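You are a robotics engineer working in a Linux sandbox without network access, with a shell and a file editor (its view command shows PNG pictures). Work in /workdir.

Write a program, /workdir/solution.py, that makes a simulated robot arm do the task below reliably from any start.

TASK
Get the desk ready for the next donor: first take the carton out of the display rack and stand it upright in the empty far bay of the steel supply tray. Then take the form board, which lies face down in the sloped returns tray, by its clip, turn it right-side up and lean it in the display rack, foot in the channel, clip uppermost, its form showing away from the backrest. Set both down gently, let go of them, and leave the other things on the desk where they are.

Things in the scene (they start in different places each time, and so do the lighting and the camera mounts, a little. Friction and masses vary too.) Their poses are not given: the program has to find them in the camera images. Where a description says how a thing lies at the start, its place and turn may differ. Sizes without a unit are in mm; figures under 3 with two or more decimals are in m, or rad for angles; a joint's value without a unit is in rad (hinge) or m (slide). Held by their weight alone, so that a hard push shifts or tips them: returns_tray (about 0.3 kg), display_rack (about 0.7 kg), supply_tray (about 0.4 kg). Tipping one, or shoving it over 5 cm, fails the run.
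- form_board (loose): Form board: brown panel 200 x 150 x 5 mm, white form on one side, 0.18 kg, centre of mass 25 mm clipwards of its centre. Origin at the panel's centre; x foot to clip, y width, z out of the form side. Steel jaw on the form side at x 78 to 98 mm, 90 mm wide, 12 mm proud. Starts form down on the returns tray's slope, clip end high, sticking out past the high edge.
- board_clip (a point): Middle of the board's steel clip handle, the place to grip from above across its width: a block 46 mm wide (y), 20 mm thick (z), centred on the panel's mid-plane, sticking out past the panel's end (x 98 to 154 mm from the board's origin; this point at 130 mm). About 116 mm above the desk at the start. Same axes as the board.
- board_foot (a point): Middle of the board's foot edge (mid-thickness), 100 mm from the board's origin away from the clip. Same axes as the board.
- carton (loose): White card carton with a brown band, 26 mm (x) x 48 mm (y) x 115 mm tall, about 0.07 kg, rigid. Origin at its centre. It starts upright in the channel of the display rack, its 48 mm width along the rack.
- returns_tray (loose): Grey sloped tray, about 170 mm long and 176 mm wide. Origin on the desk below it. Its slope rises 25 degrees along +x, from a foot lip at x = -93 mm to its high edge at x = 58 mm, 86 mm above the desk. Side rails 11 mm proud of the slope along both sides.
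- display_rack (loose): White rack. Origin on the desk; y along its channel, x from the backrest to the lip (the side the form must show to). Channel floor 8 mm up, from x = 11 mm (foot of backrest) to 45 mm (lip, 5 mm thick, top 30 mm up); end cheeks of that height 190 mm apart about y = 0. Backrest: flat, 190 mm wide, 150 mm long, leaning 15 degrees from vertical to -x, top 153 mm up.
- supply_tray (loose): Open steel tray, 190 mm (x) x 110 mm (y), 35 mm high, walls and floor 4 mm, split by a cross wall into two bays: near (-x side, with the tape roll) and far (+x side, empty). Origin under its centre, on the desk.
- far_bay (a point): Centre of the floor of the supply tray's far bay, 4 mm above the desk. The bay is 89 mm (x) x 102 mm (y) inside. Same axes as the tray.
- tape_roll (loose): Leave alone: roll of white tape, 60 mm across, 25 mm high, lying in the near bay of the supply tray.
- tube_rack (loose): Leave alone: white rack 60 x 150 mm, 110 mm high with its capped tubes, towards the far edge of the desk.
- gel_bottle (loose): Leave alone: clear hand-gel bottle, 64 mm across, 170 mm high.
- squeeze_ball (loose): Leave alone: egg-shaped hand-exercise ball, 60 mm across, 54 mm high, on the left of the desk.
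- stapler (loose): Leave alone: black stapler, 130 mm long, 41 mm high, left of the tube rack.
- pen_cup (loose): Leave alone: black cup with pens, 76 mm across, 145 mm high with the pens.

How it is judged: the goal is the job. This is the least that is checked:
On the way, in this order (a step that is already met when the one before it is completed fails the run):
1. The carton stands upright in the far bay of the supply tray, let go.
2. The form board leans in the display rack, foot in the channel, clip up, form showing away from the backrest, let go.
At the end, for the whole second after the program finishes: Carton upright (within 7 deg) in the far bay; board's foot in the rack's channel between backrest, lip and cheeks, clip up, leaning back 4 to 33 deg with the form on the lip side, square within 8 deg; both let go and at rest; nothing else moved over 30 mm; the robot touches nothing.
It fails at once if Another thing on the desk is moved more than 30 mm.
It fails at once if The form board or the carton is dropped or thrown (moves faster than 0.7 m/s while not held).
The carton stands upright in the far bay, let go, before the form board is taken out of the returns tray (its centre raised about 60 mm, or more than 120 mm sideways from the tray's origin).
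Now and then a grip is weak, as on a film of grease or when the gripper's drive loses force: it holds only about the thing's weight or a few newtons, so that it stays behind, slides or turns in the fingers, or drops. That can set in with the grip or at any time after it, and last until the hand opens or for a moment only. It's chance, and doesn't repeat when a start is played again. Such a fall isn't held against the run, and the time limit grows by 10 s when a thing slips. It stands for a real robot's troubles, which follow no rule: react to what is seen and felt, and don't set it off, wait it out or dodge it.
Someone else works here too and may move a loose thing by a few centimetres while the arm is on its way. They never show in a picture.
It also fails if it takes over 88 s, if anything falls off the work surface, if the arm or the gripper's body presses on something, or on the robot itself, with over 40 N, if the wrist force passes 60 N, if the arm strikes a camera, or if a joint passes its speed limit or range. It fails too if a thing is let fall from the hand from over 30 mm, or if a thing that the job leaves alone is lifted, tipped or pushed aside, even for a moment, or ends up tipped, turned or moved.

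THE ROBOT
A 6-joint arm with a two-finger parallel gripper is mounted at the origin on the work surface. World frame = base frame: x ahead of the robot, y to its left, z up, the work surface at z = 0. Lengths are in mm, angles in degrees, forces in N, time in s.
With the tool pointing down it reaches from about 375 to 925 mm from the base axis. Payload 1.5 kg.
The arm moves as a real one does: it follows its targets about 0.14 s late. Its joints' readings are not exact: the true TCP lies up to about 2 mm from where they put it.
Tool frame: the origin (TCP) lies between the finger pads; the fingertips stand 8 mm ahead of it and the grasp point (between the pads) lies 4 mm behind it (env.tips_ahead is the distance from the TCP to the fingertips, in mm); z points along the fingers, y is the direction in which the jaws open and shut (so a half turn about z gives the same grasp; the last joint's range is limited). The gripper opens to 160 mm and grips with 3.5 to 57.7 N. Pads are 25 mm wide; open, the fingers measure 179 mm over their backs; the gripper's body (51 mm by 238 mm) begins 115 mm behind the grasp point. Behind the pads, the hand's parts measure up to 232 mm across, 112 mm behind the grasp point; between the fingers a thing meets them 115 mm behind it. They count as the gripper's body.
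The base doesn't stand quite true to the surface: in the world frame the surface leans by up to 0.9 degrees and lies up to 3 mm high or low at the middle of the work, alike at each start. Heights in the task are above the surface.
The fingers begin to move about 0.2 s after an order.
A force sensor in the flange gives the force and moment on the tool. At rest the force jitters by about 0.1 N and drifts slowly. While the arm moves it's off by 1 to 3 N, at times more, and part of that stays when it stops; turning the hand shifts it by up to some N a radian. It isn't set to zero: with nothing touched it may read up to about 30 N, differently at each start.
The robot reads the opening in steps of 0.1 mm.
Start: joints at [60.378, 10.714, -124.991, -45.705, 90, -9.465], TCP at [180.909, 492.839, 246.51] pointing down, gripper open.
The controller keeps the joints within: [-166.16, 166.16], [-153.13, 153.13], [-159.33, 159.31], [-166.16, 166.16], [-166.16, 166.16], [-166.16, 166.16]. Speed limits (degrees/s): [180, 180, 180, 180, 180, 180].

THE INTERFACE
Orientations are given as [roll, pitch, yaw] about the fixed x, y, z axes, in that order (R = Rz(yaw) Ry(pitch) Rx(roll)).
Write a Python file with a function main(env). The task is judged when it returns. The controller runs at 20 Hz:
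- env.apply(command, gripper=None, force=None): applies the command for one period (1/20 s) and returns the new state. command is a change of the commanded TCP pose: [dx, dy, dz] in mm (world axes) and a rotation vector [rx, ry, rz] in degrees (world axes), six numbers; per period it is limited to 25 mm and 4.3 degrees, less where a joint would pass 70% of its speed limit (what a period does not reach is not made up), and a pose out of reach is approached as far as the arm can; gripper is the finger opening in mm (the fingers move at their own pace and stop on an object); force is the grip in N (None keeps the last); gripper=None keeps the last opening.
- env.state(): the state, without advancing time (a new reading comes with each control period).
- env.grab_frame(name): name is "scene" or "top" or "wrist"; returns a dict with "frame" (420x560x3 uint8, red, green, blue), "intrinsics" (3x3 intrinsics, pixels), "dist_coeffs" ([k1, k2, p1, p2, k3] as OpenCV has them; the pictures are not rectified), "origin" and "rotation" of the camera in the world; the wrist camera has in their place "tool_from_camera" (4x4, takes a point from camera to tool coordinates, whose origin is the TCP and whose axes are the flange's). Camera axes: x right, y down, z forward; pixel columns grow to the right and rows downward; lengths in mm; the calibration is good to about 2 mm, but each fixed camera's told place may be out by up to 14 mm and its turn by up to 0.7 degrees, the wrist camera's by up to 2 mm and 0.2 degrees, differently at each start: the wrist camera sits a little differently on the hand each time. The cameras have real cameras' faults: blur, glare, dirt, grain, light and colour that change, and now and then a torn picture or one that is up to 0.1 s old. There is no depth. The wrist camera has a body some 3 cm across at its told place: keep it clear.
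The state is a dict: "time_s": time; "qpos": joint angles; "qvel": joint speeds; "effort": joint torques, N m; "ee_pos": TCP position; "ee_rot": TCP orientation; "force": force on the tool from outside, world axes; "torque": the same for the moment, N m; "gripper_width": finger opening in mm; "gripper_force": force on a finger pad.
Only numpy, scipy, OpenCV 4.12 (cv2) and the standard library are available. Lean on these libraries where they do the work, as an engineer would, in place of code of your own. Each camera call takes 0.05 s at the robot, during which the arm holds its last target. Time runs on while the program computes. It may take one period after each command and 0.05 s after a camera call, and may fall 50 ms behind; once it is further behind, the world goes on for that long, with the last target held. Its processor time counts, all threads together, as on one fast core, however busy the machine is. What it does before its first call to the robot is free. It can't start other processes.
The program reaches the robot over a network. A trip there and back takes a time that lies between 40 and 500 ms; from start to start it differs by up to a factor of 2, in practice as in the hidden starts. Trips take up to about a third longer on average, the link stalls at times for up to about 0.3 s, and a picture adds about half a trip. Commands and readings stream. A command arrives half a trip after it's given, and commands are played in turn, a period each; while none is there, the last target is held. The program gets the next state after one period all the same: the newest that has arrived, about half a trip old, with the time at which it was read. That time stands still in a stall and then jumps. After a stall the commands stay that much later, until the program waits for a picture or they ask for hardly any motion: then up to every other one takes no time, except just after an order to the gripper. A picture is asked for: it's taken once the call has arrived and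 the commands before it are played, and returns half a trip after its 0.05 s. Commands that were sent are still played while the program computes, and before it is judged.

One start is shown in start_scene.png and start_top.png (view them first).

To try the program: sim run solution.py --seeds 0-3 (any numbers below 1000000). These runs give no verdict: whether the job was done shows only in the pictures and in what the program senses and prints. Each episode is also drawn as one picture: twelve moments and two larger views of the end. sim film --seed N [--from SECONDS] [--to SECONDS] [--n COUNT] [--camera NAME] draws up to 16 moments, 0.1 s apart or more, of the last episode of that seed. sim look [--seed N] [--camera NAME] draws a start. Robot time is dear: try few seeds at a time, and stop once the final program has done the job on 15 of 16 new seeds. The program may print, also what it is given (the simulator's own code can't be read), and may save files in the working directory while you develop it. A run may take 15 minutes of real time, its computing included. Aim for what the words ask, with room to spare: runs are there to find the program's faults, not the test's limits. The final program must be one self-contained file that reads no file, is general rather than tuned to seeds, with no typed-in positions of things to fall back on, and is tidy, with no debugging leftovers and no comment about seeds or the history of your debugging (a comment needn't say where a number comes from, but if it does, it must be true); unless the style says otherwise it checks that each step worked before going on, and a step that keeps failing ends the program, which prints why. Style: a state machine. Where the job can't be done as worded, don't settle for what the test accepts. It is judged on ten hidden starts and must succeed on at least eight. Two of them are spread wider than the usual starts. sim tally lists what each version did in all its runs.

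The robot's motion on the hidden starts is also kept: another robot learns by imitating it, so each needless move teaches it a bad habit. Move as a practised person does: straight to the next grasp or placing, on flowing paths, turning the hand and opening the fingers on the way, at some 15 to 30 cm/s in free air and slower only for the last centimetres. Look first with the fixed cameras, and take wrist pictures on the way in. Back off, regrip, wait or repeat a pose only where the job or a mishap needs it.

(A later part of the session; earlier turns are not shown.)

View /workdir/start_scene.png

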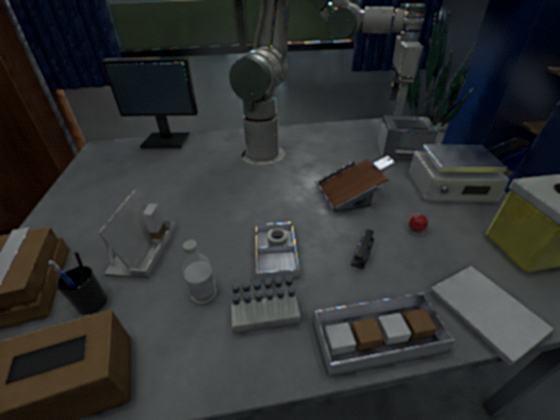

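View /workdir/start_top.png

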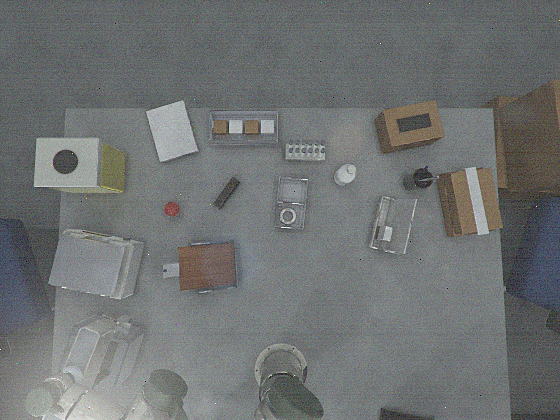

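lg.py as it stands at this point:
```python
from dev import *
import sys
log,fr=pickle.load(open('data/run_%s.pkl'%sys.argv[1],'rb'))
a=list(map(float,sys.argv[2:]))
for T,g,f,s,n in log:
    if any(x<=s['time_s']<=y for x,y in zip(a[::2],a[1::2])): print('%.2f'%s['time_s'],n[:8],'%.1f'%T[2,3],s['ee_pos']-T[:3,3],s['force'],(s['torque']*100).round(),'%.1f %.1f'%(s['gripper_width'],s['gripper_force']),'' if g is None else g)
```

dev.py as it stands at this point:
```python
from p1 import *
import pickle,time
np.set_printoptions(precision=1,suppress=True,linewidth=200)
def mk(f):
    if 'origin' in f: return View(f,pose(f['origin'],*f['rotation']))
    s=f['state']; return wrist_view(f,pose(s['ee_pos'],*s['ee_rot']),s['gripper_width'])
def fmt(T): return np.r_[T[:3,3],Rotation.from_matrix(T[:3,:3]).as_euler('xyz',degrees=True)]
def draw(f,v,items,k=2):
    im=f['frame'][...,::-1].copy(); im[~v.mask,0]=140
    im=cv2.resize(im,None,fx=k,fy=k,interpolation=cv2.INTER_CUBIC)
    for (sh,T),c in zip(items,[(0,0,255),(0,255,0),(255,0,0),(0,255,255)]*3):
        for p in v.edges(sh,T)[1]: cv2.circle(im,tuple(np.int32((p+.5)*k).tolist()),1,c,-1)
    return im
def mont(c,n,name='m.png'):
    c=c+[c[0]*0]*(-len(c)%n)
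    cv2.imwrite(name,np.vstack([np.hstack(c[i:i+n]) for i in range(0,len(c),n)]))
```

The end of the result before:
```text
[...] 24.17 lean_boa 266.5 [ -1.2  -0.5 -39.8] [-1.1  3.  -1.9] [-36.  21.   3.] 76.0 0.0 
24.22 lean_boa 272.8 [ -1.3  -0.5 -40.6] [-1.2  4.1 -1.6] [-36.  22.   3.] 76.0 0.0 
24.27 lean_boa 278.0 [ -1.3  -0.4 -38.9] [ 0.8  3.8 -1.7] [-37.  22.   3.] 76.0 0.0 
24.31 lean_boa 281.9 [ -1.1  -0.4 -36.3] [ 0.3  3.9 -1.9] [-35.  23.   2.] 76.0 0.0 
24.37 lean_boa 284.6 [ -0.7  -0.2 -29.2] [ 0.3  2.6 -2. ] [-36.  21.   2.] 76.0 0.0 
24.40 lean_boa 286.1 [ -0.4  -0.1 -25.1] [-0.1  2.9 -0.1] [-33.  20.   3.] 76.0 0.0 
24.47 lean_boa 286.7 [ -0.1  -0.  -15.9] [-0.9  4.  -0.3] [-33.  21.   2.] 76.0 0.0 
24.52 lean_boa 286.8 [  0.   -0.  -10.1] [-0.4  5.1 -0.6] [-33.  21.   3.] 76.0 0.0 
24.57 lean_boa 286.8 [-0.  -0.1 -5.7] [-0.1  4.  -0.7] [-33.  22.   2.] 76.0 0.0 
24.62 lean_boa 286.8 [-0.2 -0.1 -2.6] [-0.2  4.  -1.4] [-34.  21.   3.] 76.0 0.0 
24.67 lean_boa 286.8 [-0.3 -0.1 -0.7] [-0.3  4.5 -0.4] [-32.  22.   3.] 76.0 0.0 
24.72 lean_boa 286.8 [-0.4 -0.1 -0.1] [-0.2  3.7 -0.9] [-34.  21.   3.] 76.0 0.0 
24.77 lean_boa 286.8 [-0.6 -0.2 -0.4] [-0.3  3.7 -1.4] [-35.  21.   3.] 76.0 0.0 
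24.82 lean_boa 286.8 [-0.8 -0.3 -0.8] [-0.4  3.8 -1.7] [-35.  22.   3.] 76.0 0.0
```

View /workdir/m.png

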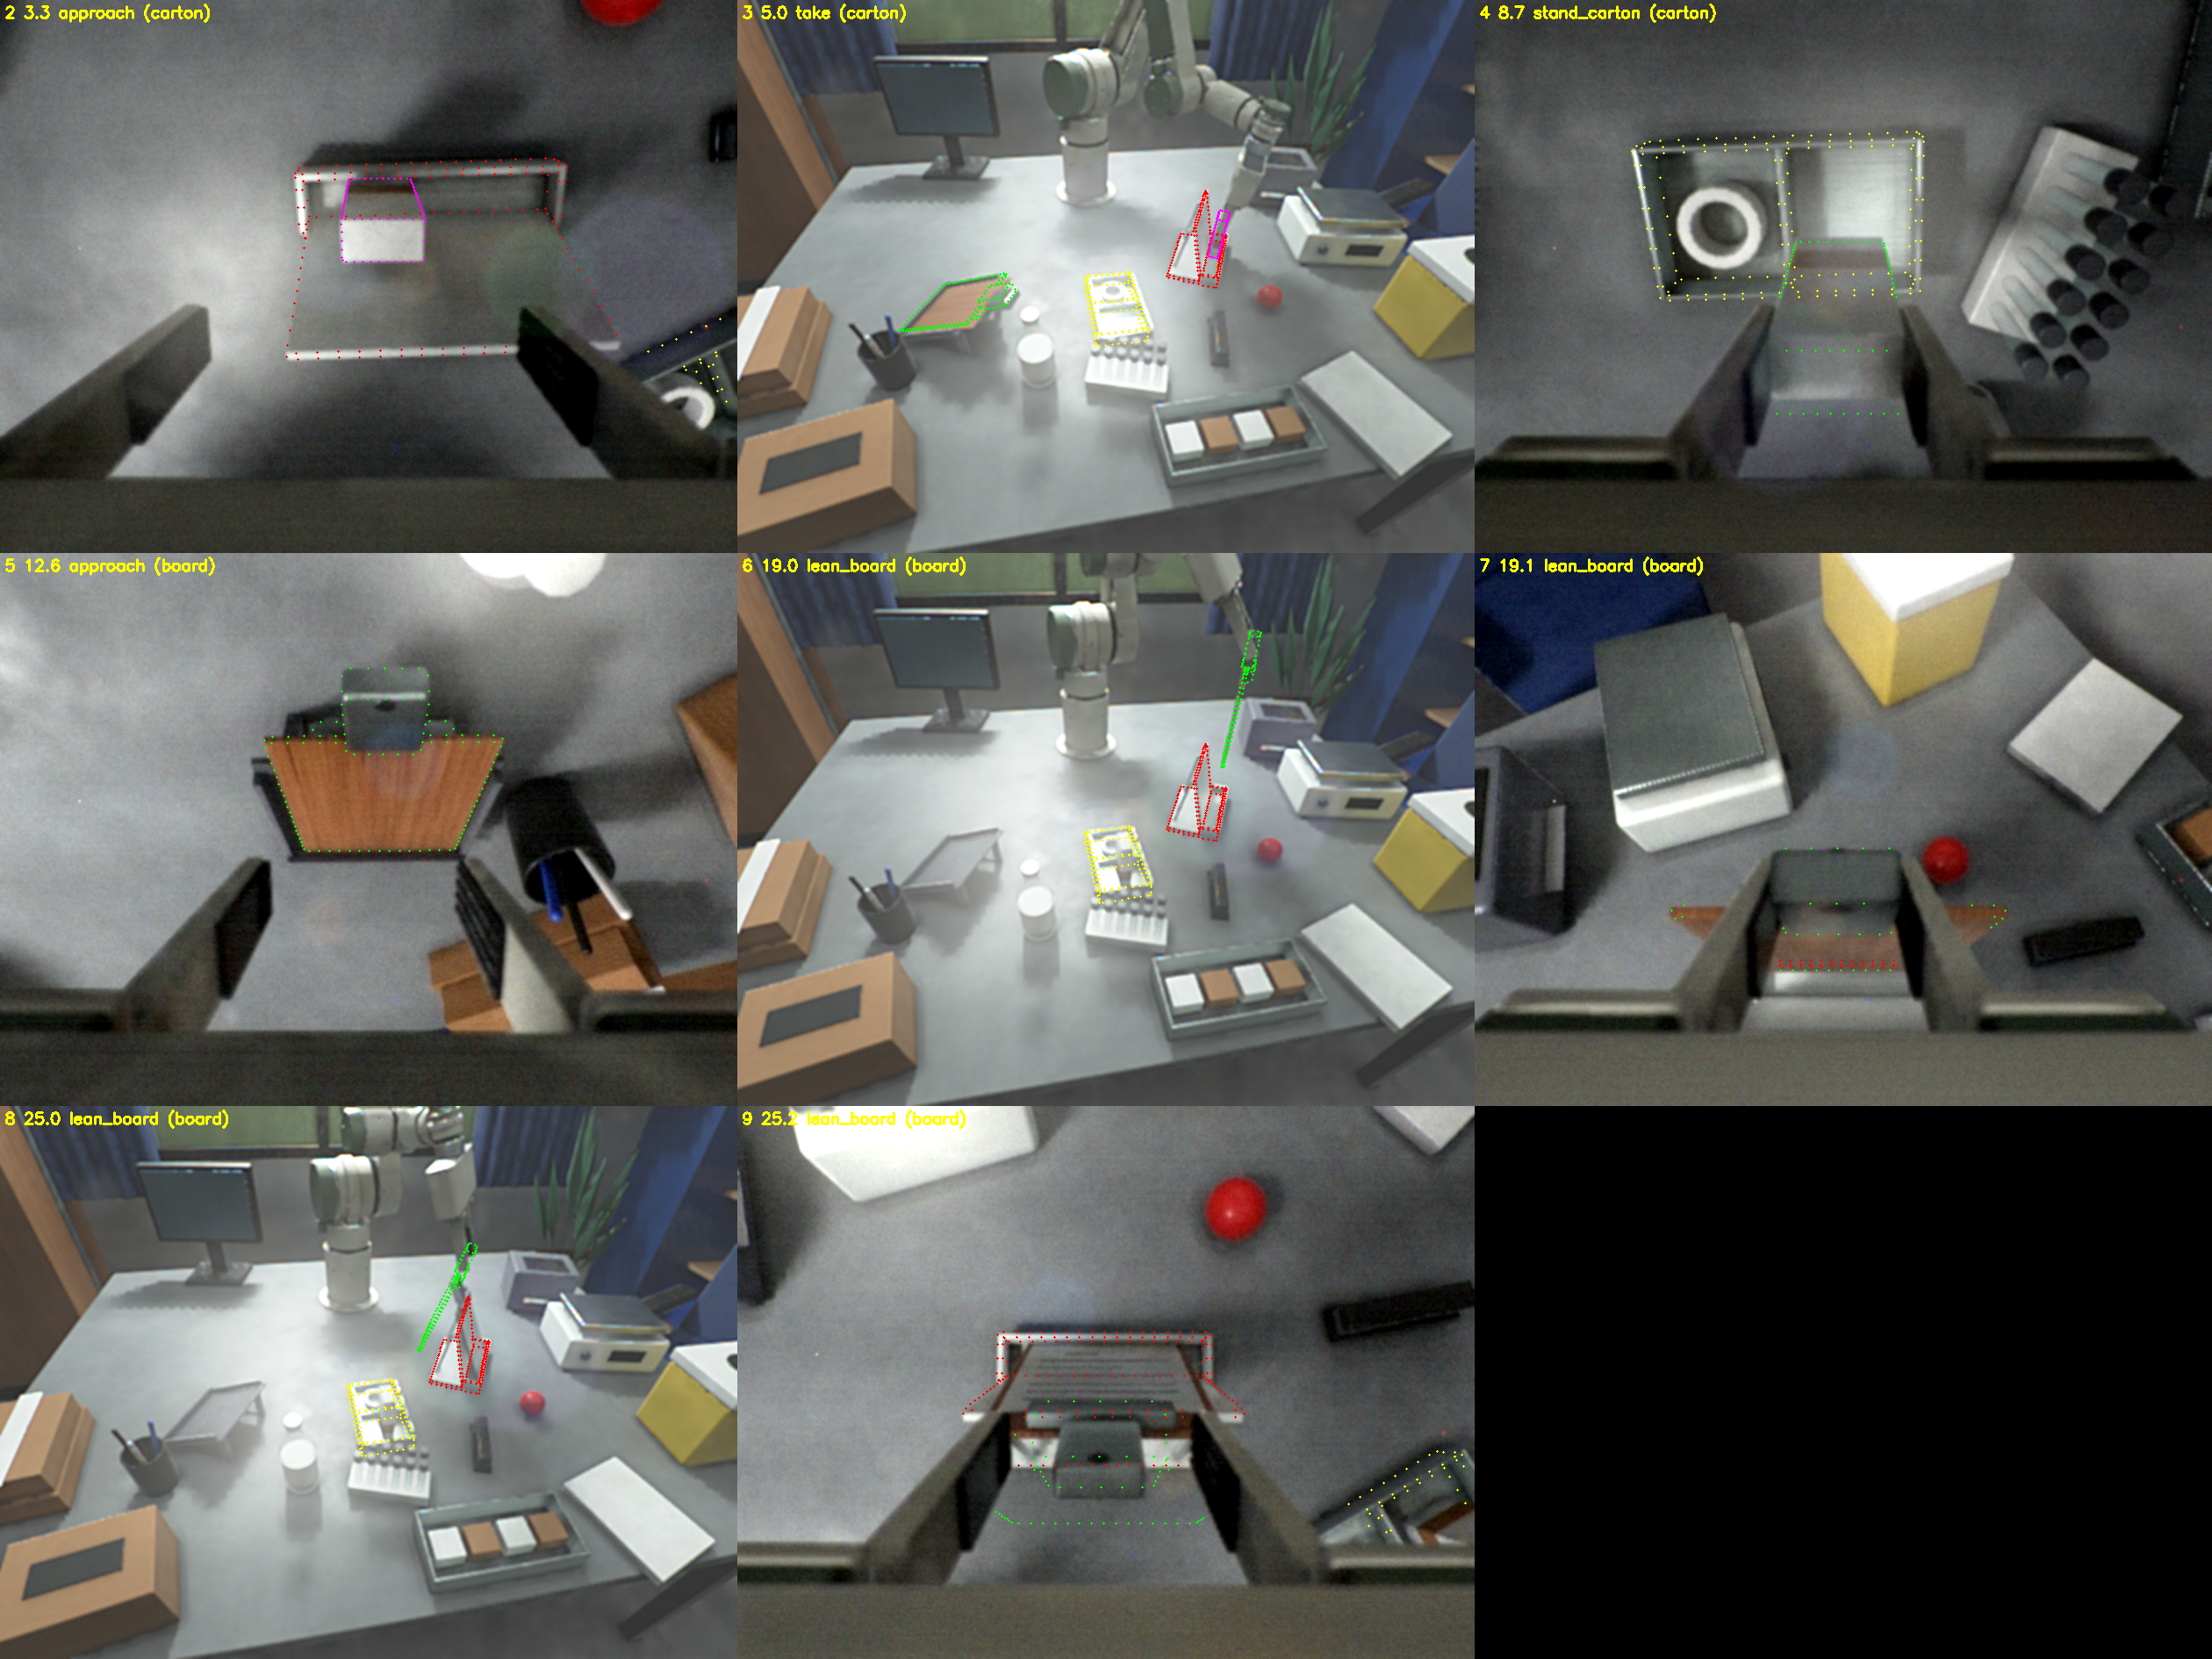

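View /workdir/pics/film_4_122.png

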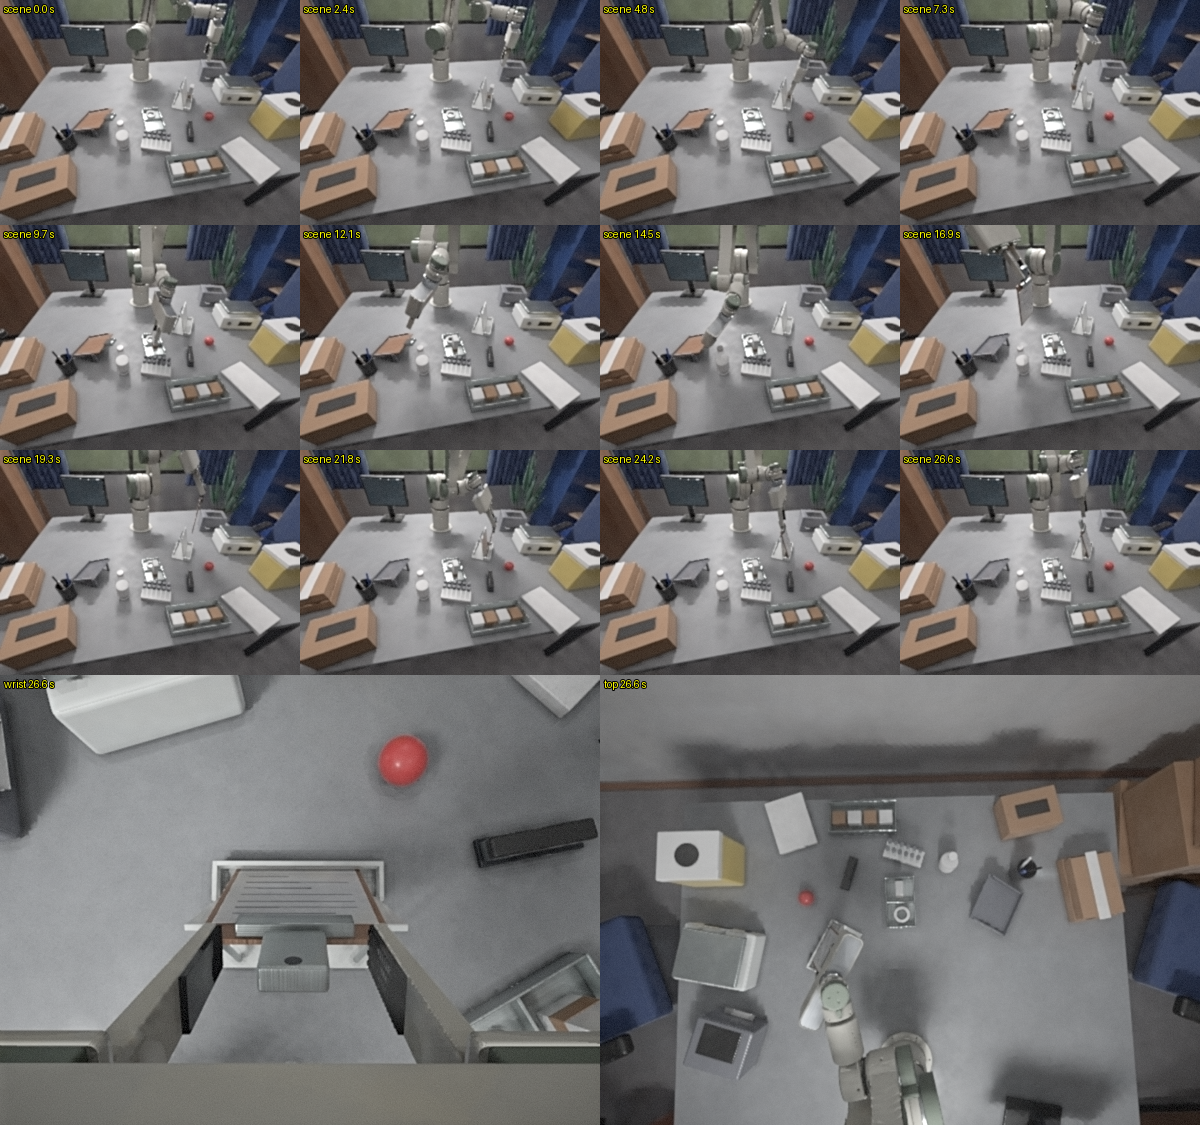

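```bash
cd /workdir; python3 lg.py 76134 4.6 7 | cut -c1-110; cat > t3.py <<'E'
from dev import *
log,fr=pickle.load(open('data/run_76134.pkl','rb'))
W=fr[-1]['where']
for i,sh,T in [(2,RACK,W['RACK']),(2,CARTON,fr[3]['where']['CARTON']),(4,TRAY,W['TRAY']),(5,BOARD,W['BOARD']),(9,RACK,W['RACK'])]:
    v=mk(fr[i])
    for dz in (-8,-4,0,4):
        s,G=v.search(sh,[shifted(T,dz*UP)],8)[0];print(i,dz,round(s,3),fmt(refine([v],sh,G,ON_DESK)))
v=mk(fr[2]);mont([draw(fr[2],v,[(RACK,W['RACK']),(CARTON,fr[3]['where']['CARTON'])],5)[500:1500,1000:2450]],1)
E
python3 t3.py
```

View /workdir/m.png

```bash
cd /workdir; sim run trial.py --seeds 2-5
```

```text
4.64 take (ca 92.2 [ 0.2 -0.  18.6] [-0.5  3.1 -1.8] [ 22. -10.   2.] 74.1 0.0 
4.69 take (ca 91.8 [ 0.1 -0.1 13.4] [ 0.   3.  -1.8] [22. -9.  2.] 74.1 0.0 
4.74 take (ca 91.7 [ 0.  -0.2  8.9] [-0.6  2.6 -0.8] [ 23. -10.   2.] 74.1 0.0 
4.78 take (ca 91.7 [-0.  -0.2  5.9] [-0.1  2.8 -0.7] [ 23. -10.   2.] 74.1 0.0 0
5.15 take (ca 91.7 [0.7 0.2 0.6] [-0.7  3.4 -0.9] [22. -8.  2.] 72.6 0.0 
5.20 take (ca 91.7 [0.6 0.2 0.6] [-1.   3.1 -0.8] [21. -8.  1.] 65.8 0.0 
5.25 take (ca 91.7 [0.5 0.1 0.5] [-0.9  3.4 -0.9] [22. -9.  2.] 56.9 0.0 
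5.30 take (ca 91.7 [0.5 0.1 0.5] [-0.8  2.2 -0.3] [14.  4.  0.] 47.8 21.2 
5.35 take (ca 91.7 [0.5 0.1 0.5] [-0.9  3.  -0.2] [18. -4.  1.] 47.8 20.0 
5.40 carry_ca 92.0 [0.5 0.1 0.2] [-1.1  3.1  0.5] [11.  4.  2.] 47.8 20.0 
5.45 carry_ca 92.9 [ 0.5  0.1 -0.7] [-1.2  2.9  1.2] [ 7. 14.  1.] 47.8 20.0 
5.50 carry_ca 95.0 [ 0.5  0.1 -2.8] [-1.4  3.   1.2] [ 7. 14.  1.] 47.8 20.0 
5.55 carry_ca 98.3 [ 0.5  0.1 -6.1] [-1.1  3.   1.3] [ 7. 13.  1.] 47.8 20.0 
5.60 carry_ca 103.0 [  0.2  -0.1 -10.8] [-0.1  3.5 -1.6] [ 29. -18.   2.] 47.8 20.0 
5.65 carry_ca 109.4 [ -1.   -0.9 -16.9] [ 0.2  3.1 -2.5] [ 24. -12.   2.] 47.8 20.0 
5.70 carry_ca 117.3 [ -2.2  -1.4 -23.1] [-0.5  3.8 -3.3] [26. -7.  1.] 47.8 20.0 
5.74 carry_ca 126.7 [ -2.4  -1.6 -29.7] [-0.7  3.9 -3.6] [26. -8.  1.] 47.8 20.0 
5.79 carry_ca 137.7 [ -2.   -1.4 -35.4] [-0.8  3.  -4.2] [ 25. -12.   1.] 47.9 15.0 
5.85 carry_ca 150.0 [ -1.6  -1.1 -39.6] [-0.6  3.  -4. ] [ 26. -13.   1.] 47.9 6.7 
5.90 carry_ca 163.2 [ -1.6  -1.1 -44.7] [-0.9  3.2 -4.3] [ 29. -10.   1.] 47.8 20.0 
5.95 carry_ca 176.8 [ -1.8  -1.3 -48.8] [-0.8  2.8 -4.4] [ 26. -11.   3.] 47.8 20.0 
6.00 carry_ca 190.7 [ -1.8  -1.2 -51.6] [-1.   2.4 -3. ] [ 25. -12.   1.] 47.8 20.0 
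6.05 carry_ca 204.7 [ -1.6  -1.1 -53.2] [-0.5  2.7 -2.8] [ 25. -11.   1.] 47.8 20.0 
6.10 carry_ca 218.2 [ -1.7  -0.5 -53.4] [-0.2  4.1 -3.4] [ 26. -11.   2.] 47.8 20.0 
6.13 carry_ca 230.5 [ -2.5   0.9 -56.6] [-0.8  3.  -3.3] [ 26. -11.   1.] 47.8 20.0 
6.20 carry_ca 241.3 [ -4.1   3.7 -48.8] [-1.9  3.2 -2.3] [ 25. -10.   2.] 47.8 20.0 
6.25 carry_ca 250.6 [ -6.7   7.6 -44.1] [-1.9  4.1 -1.9] [27. -8.  1.] 47.8 20.0 
6.30 carry_ca 258.3 [ -9.7  12.4 -38.5] [-0.7  4.  -2. ] [31. -4.  0.] 47.8 20.0 
6.35 carry_ca 264.5 [-12.9  17.2 -32.3] [-1.7  3.  -1.6] [31. -5.  1.] 47.8 20.0 
6.39 carry_ca 269.1 [-16.6  22.7 -27.8] [-0.8  4.1 -1.6] [31. -3. -0.] 47.8 20.0 
6.45 carry_ca 272.1 [-19.8  27.  -20.1] [-0.6  3.6 -2.6] [32. -3.  0.] 47.8 20.0 
6.50 carry_ca 273.6 [-23.4  31.9 -14.2] [-0.9  4.7 -2.2] [30. -3.  1.] 47.8 20.0 
6.55 carry_ca 274.1 [-26.7  36.2  -8.8] [-1.3  4.4 -1.5] [31. -2.  0.] 47.8 20.0 
6.60 carry_ca 274.1 [-29.3  39.8  -4.5] [-2.9  4.9 -0.8] [32. -2.  1.] 47.8 20.0 
6.65 carry_ca 274.1 [-31.   42.1  -1.8] [-1.7  4.  -1.3] [32. -4. -0.] 47.8 20.0 
6.70 carry_ca 274.1 [-32.2  43.2  -0.5] [-0.7  3.4 -1.1] [29. -6.  1.] 47.8 20.0 
6.74 carry_ca 274.1 [-34.5  45.4  -0.3] [-1.3  4.2 -1.2] [28. -4.  1.] 47.8 20.0 
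6.80 carry_ca 274.1 [-33.6  43.7   0.1] [-1.9  4.6 -2.1] [26. -3.  1.] 47.8 20.0 
6.85 carry_ca 274.1 [-33.1  44.    0.8] [-2.1  5.9 -0.9] [ 28. -11.   2.] 47.8 20.0 
6.90 carry_ca 274.1 [-33.4  43.9   0.6] [ 0.1  3.7 -2.2] [27. -8.  2.] 47.8 20.0 
6.95 carry_ca 274.1 [-34.1  43.8  -0.1] [ 0.5  3.2 -1.6] [27. -4.  1.] 47.8 20.0 
6.99 carry_ca 274.1 [-35.7  45.7  -0.4] [-1.7  3.4 -3.2] [27. -4.  1.] 47.8 20.0 
2 -8 0.498 [406.7 260.4  -9.7  -0.    0.1  62.1]
2 -4 0.537 [411.2 265.8  -0.3   0.1  -0.   62.1]
2 0 0.548 [411.2 265.9   0.1   0.1  -0.   62.1]
2 4 0.519 [411.2 266.    0.5   0.1  -0.   62.1]
2 -8 0.622 [390.2 306.7  62.5  -0.1  -0.1  60.5]
2 -4 0.635 [390.4 307.1  63.9  -0.1  -0.1  60.6]
2 0 0.638 [390.6 307.4  64.9  -0.2  -0.   60.7]
2 4 0.635 [390.9 307.7  66.2  -0.2  -0.   60.7]
4 -8 0.44 [572.6  -0.7  -5.8  -0.    0.    2.2]
4 -4 0.448 [575.4   0.9  -0.1   0.1   0.1   1.8]
4 0 0.474 [575.4   1.    0.1   0.1   0.1   1.8]
4 4 0.454 [575.5   1.1   0.3   0.2   0.1   1.8]
5 -8 0.699 [ 564.8 -340.2   60.6 -179.8  -25.3   63.5]
5 -4 0.717 [ 564.9 -340.1   60.7 -179.8  -25.3   63.5]
5 0 0.717 [ 565.1 -339.7   61.  -179.8  -25.3   63.5]
5 4 0.714 [ 566.1 -337.6   62.4 -179.8  -25.    63.4]
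9 -8 0.495 [410.5 264.3  -1.4  -0.   -0.1  62. ]
9 -4 0.509 [410.5 264.3  -1.   -0.   -0.1  62. ]
9 0 0.516 [410.5 264.1  -0.1  -0.   -0.2  62. ]
9 4 0.508 [410.5 264.1   0.4  -0.   -0.2  62. ]
```

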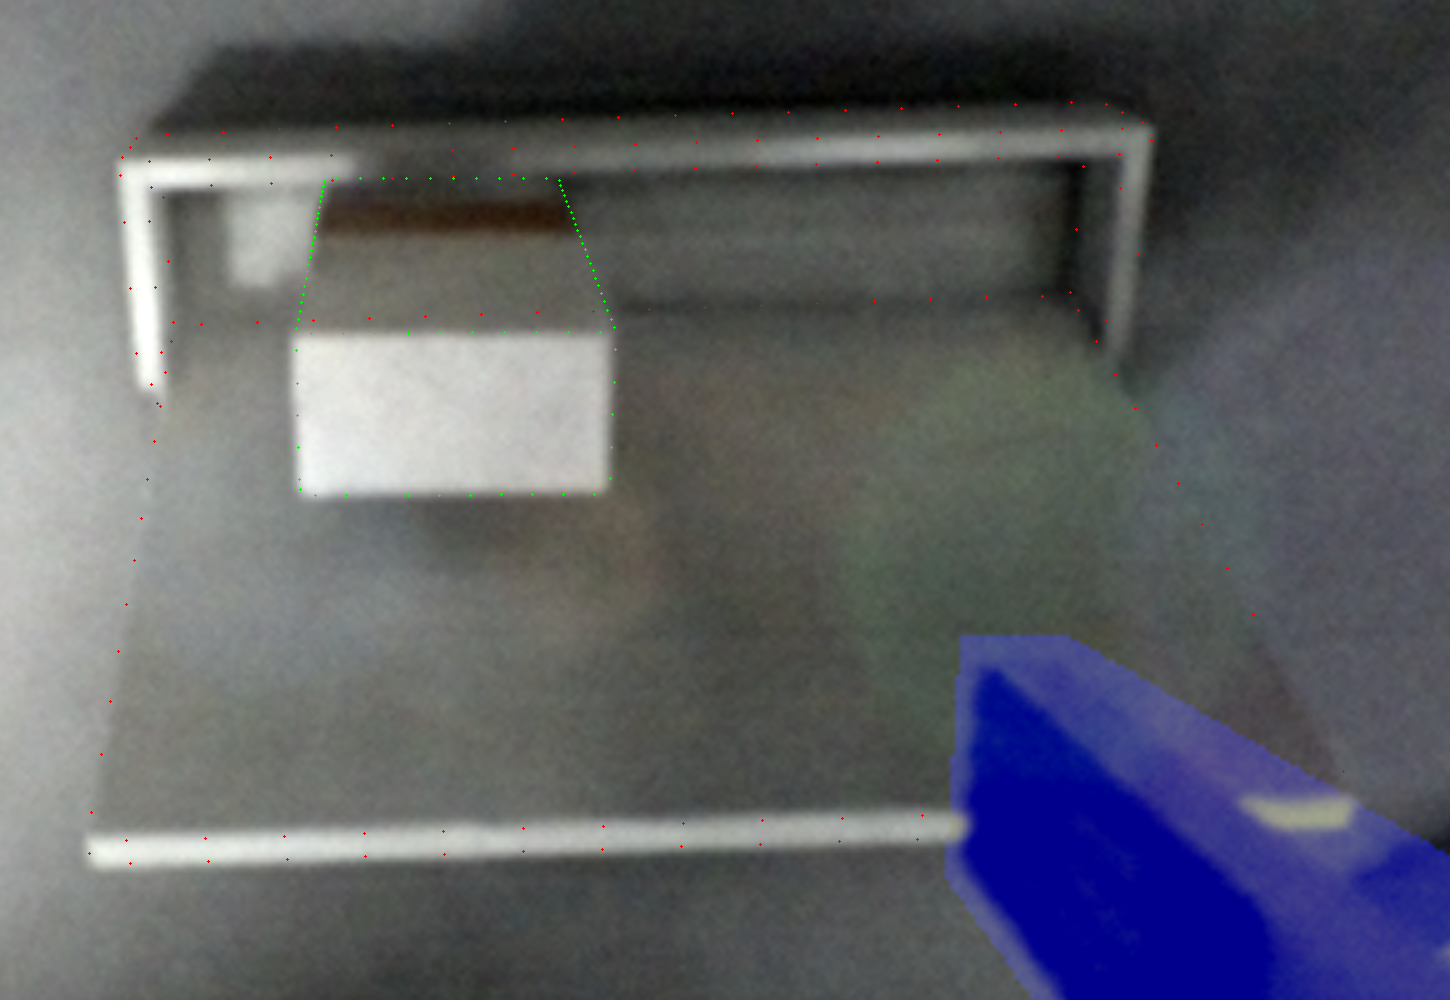

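```text
seed 2: ran (27.68 s, 2.08 s of it while the program computed)
  peaks (forces smoothed over 0.04 s; joint_speed as a share of its limit): {'wrist_N': 13.57, 'joint_speed': 0.46}
  printed:
      0.0 s  survey (carton)
    form board 0.66 [ 582.9 -295.6   61.   180.   -25.    81. ]
    display rack 0.53 [584.5 343.5  -0.    0.    0.   63. ]
    supply tray 0.48 [565.  -94.9   0.    0.    0.   -3. ]
      1.6 s  approach (carton)
    rack 0.59 [569.7 334.    4.   -0.   -0.   61.7]
    load 0.61 [590.4 355.4  69.5  -0.   -0.   64.6]
      4.2 s  take (carton)
    shift 0.5617336630821228 [ 2. -2.]
    held [   4.9   -0.4   26.4 -179.9    9.9    0. ] 47.824
      6.1 s  carry_carton (carton)
      9.5 s  stand_carton (carton)
    inhand (-1.5, 0, -3) 0.55 [-5.  -1.2 -1.3] 0.58
    tray 0.61 [554.8 -93.8   0.    0.    0.1  -1.6]
    gap 3.805731719491476
     11.8 s  approach (board)
    load 0.7 [ 566.9 -298.4   63.1 -179.9  -25.3   82. ]
     13.6 s  take (board)
    held [-73.1  -0.4 101.4   0.1  55.    0.1] 45.75
     15.5 s  carry_board (board)
    reach True
     19.8 s  lean_board (board)
    inhand (0, -2, 3) 0.53 [ 0.  -2.5  1.2] 0.53
    rack again 0.58 [ 2.9  0.9 -0.   0.   0.   0. ] (0.5848827362060547, array([1., 0.]))
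    [572.4 339.4 236.3 180.  -40.   61.7] [548.5 295.  226.  180.  -48.   61.7]
    gap -4.219142764856429
    tag 88215
seed 3: ran (30.07 s, 1.93 s of it while the program computed)
  peaks (forces smoothed over 0.04 s; joint_speed as a share of its limit): {'wrist_N': 12.91, 'joint_speed': 0.29}
  printed:
      0.0 s  survey (carton)
    form board 0.66 [373.8 296.3  61.  180.  -25.   96. ]
    display rack 0.46 [ 536.6 -392.    -0.     0.     0.    63. ]
    supply tray 0.49 [574.   64.5   0.    0.    0.   -6. ]
      1.3 s  approach (carton)
    rack 0.62 [ 531.2 -376.9    2.5   -0.1    0.1   63.9]
    load 0.62 [ 521.2 -340.9   67.9   -0.1    0.1   62.9]
      5.6 s  take (carton)
    shift 0.32333630323410034 [2. 5.]
    held [   5.4   -0.3   26.  -179.9   10.     0. ] 47.824
      7.5 s  carry_carton (carton)
     10.8 s  stand_carton (carton)
    inhand (-1.5, -2, 3) 0.47 [-5.  -1.2 -2.5] 0.55
    tray 0.64 [591.5  90.5   2.   -0.2   0.1  -6.2]
    gap 4.533687958166311
     13.1 s  approach (board)
    load 0.74 [ 371.   300.1   62.7 -179.9  -25.    94.4]
     16.2 s  take (board)
    held [-73.5  -0.3 101.4   0.1  55.    0.1] 45.75
     18.0 s  carry_board (board)
    reach True
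     22.9 s  lean_board (board)
    inhand (0, 2, -3) 0.47 [0.  1.2 0. ] 0.46
    rack again 0.36 [ 3.1  5.2  0.   0.   0.  -6. ] (0.36305946111679077, array([-1.,  0.]))
    [ 534.  -370.6  235.   179.9  -39.9   64. ] [ 512.  -415.6  225.4  179.9  -52.9   64. ]
    gap -1.5157024530118122
    tag 00318
seed 4: ran (17.9 s, 1.75 s of it while the program computed)
  peaks (forces smoothed over 0.04 s; joint_speed as a share of its limit): {'wrist_N': 5.34, 'joint_speed': 0.29}
  printed:
      0.0 s  survey (carton)
    form board 0.69 [ 453.2 -341.    61.   180.   -25.    51. ]
    display rack 0.47 [412.1 296.6  -0.    0.    0.   63. ]
    supply tray 0.51 [568.3  -8.2   0.    0.    0.    0. ]
      1.4 s  approach (carton)
    rack 0.55 [414.7 292.9  -1.    0.1   0.   64.3]
    load 0.66 [378.7 342.3  64.5   0.1   0.   66.5]
      3.1 s  take (carton)
    shift 0.4200195074081421 [-1. -5.]
    held [   5.    -0.3   26.  -180.    10.     0. ] 47.824
      5.1 s  carry_carton (carton)
      8.4 s  stand_carton (carton)
    inhand (0, 2, -3) 0.51 [-3.7 -3.7  2.5] 0.54
    tray 0.61 [589.4   8.2  -0.8  -0.1   0.1   3.4]
    gap 1.0523602179793983
     10.8 s  approach (board)
    load 0.68 [ 460.  -347.2   61.4 -179.9  -24.8   50.6]
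     13.1 s  take (board)
    held [-73.1  -0.5 101.3   0.1  55.    0.1] 45.75
     14.9 s  carry_board (board)
    reach True
     15.8 s  search (board)
    stopped dropped
    tag 72551
seed 5: ran (29.12 s, 2.08 s of it while the program computed)
  peaks (forces smoothed over 0.04 s; joint_speed as a share of its limit): {'wrist_N': 9.11, 'joint_speed': 0.27}
  printed:
      0.0 s  survey (carton)
    form board 0.69 [386.  302.7  61.  180.  -25.   84. ]
    display rack 0.47 [ 567.2 -312.8   -0.     0.     0.    60. ]
    supply tray 0.54 [551.8  93.6   0.    0.    0.    0. ]
      1.6 s  approach (carton)
    rack 0.66 [ 569.4 -314.1    1.6   -0.    -0.    61.5]
    load 0.71 [ 544.8 -267.3   67.1   -0.    -0.    61.4]
      5.6 s  take (carton)
    shift 0.3344365954399109 [-3.  0.]
    held [   5.4   -0.4   26.1 -179.9   10.     0. ] 47.824
      7.4 s  carry_carton (carton)
     10.6 s  stand_carton (carton)
    inhand (0, 2, 0) 0.55 [-1.2  0.  -1.2] 0.56
    tray 0.66 [548.7  94.8  -0.1  -0.    0.1   0.9]
    gap 2.303968155647766
     12.8 s  approach (board)
    load 0.69 [ 380.1  296.1   59.7 -180.   -25.3   83.9]
     15.5 s  take (board)
    held [-73.5  -0.2 101.3   0.1  55.    0. ] 45.75
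     17.3 s  carry_board (board)
    reach True
     21.9 s  lean_board (board)
    inhand (0, 0, 0) 0.58 [0.  0.  1.2] 0.58
    rack again 0.45 [ 0.  0. -0.  0.  0.  0.] (0.44844070076942444, array([0., 0.]))
    [ 572.3 -308.6  234.1  180.   -40.1   61.5] [ 548.4 -352.5  224.3  180.   -53.1   61.5]
    gap -1.552032661299961
    tag 84017
seed 2 drawn, picture: /workdir/pics/film_8_2.png
seed 3 drawn, picture: /workdir/pics/film_8_3.png
seed 4 drawn, picture: /workdir/pics/film_8_4.png
seed 5 drawn, picture: /workdir/pics/film_8_5.png
4 run
```

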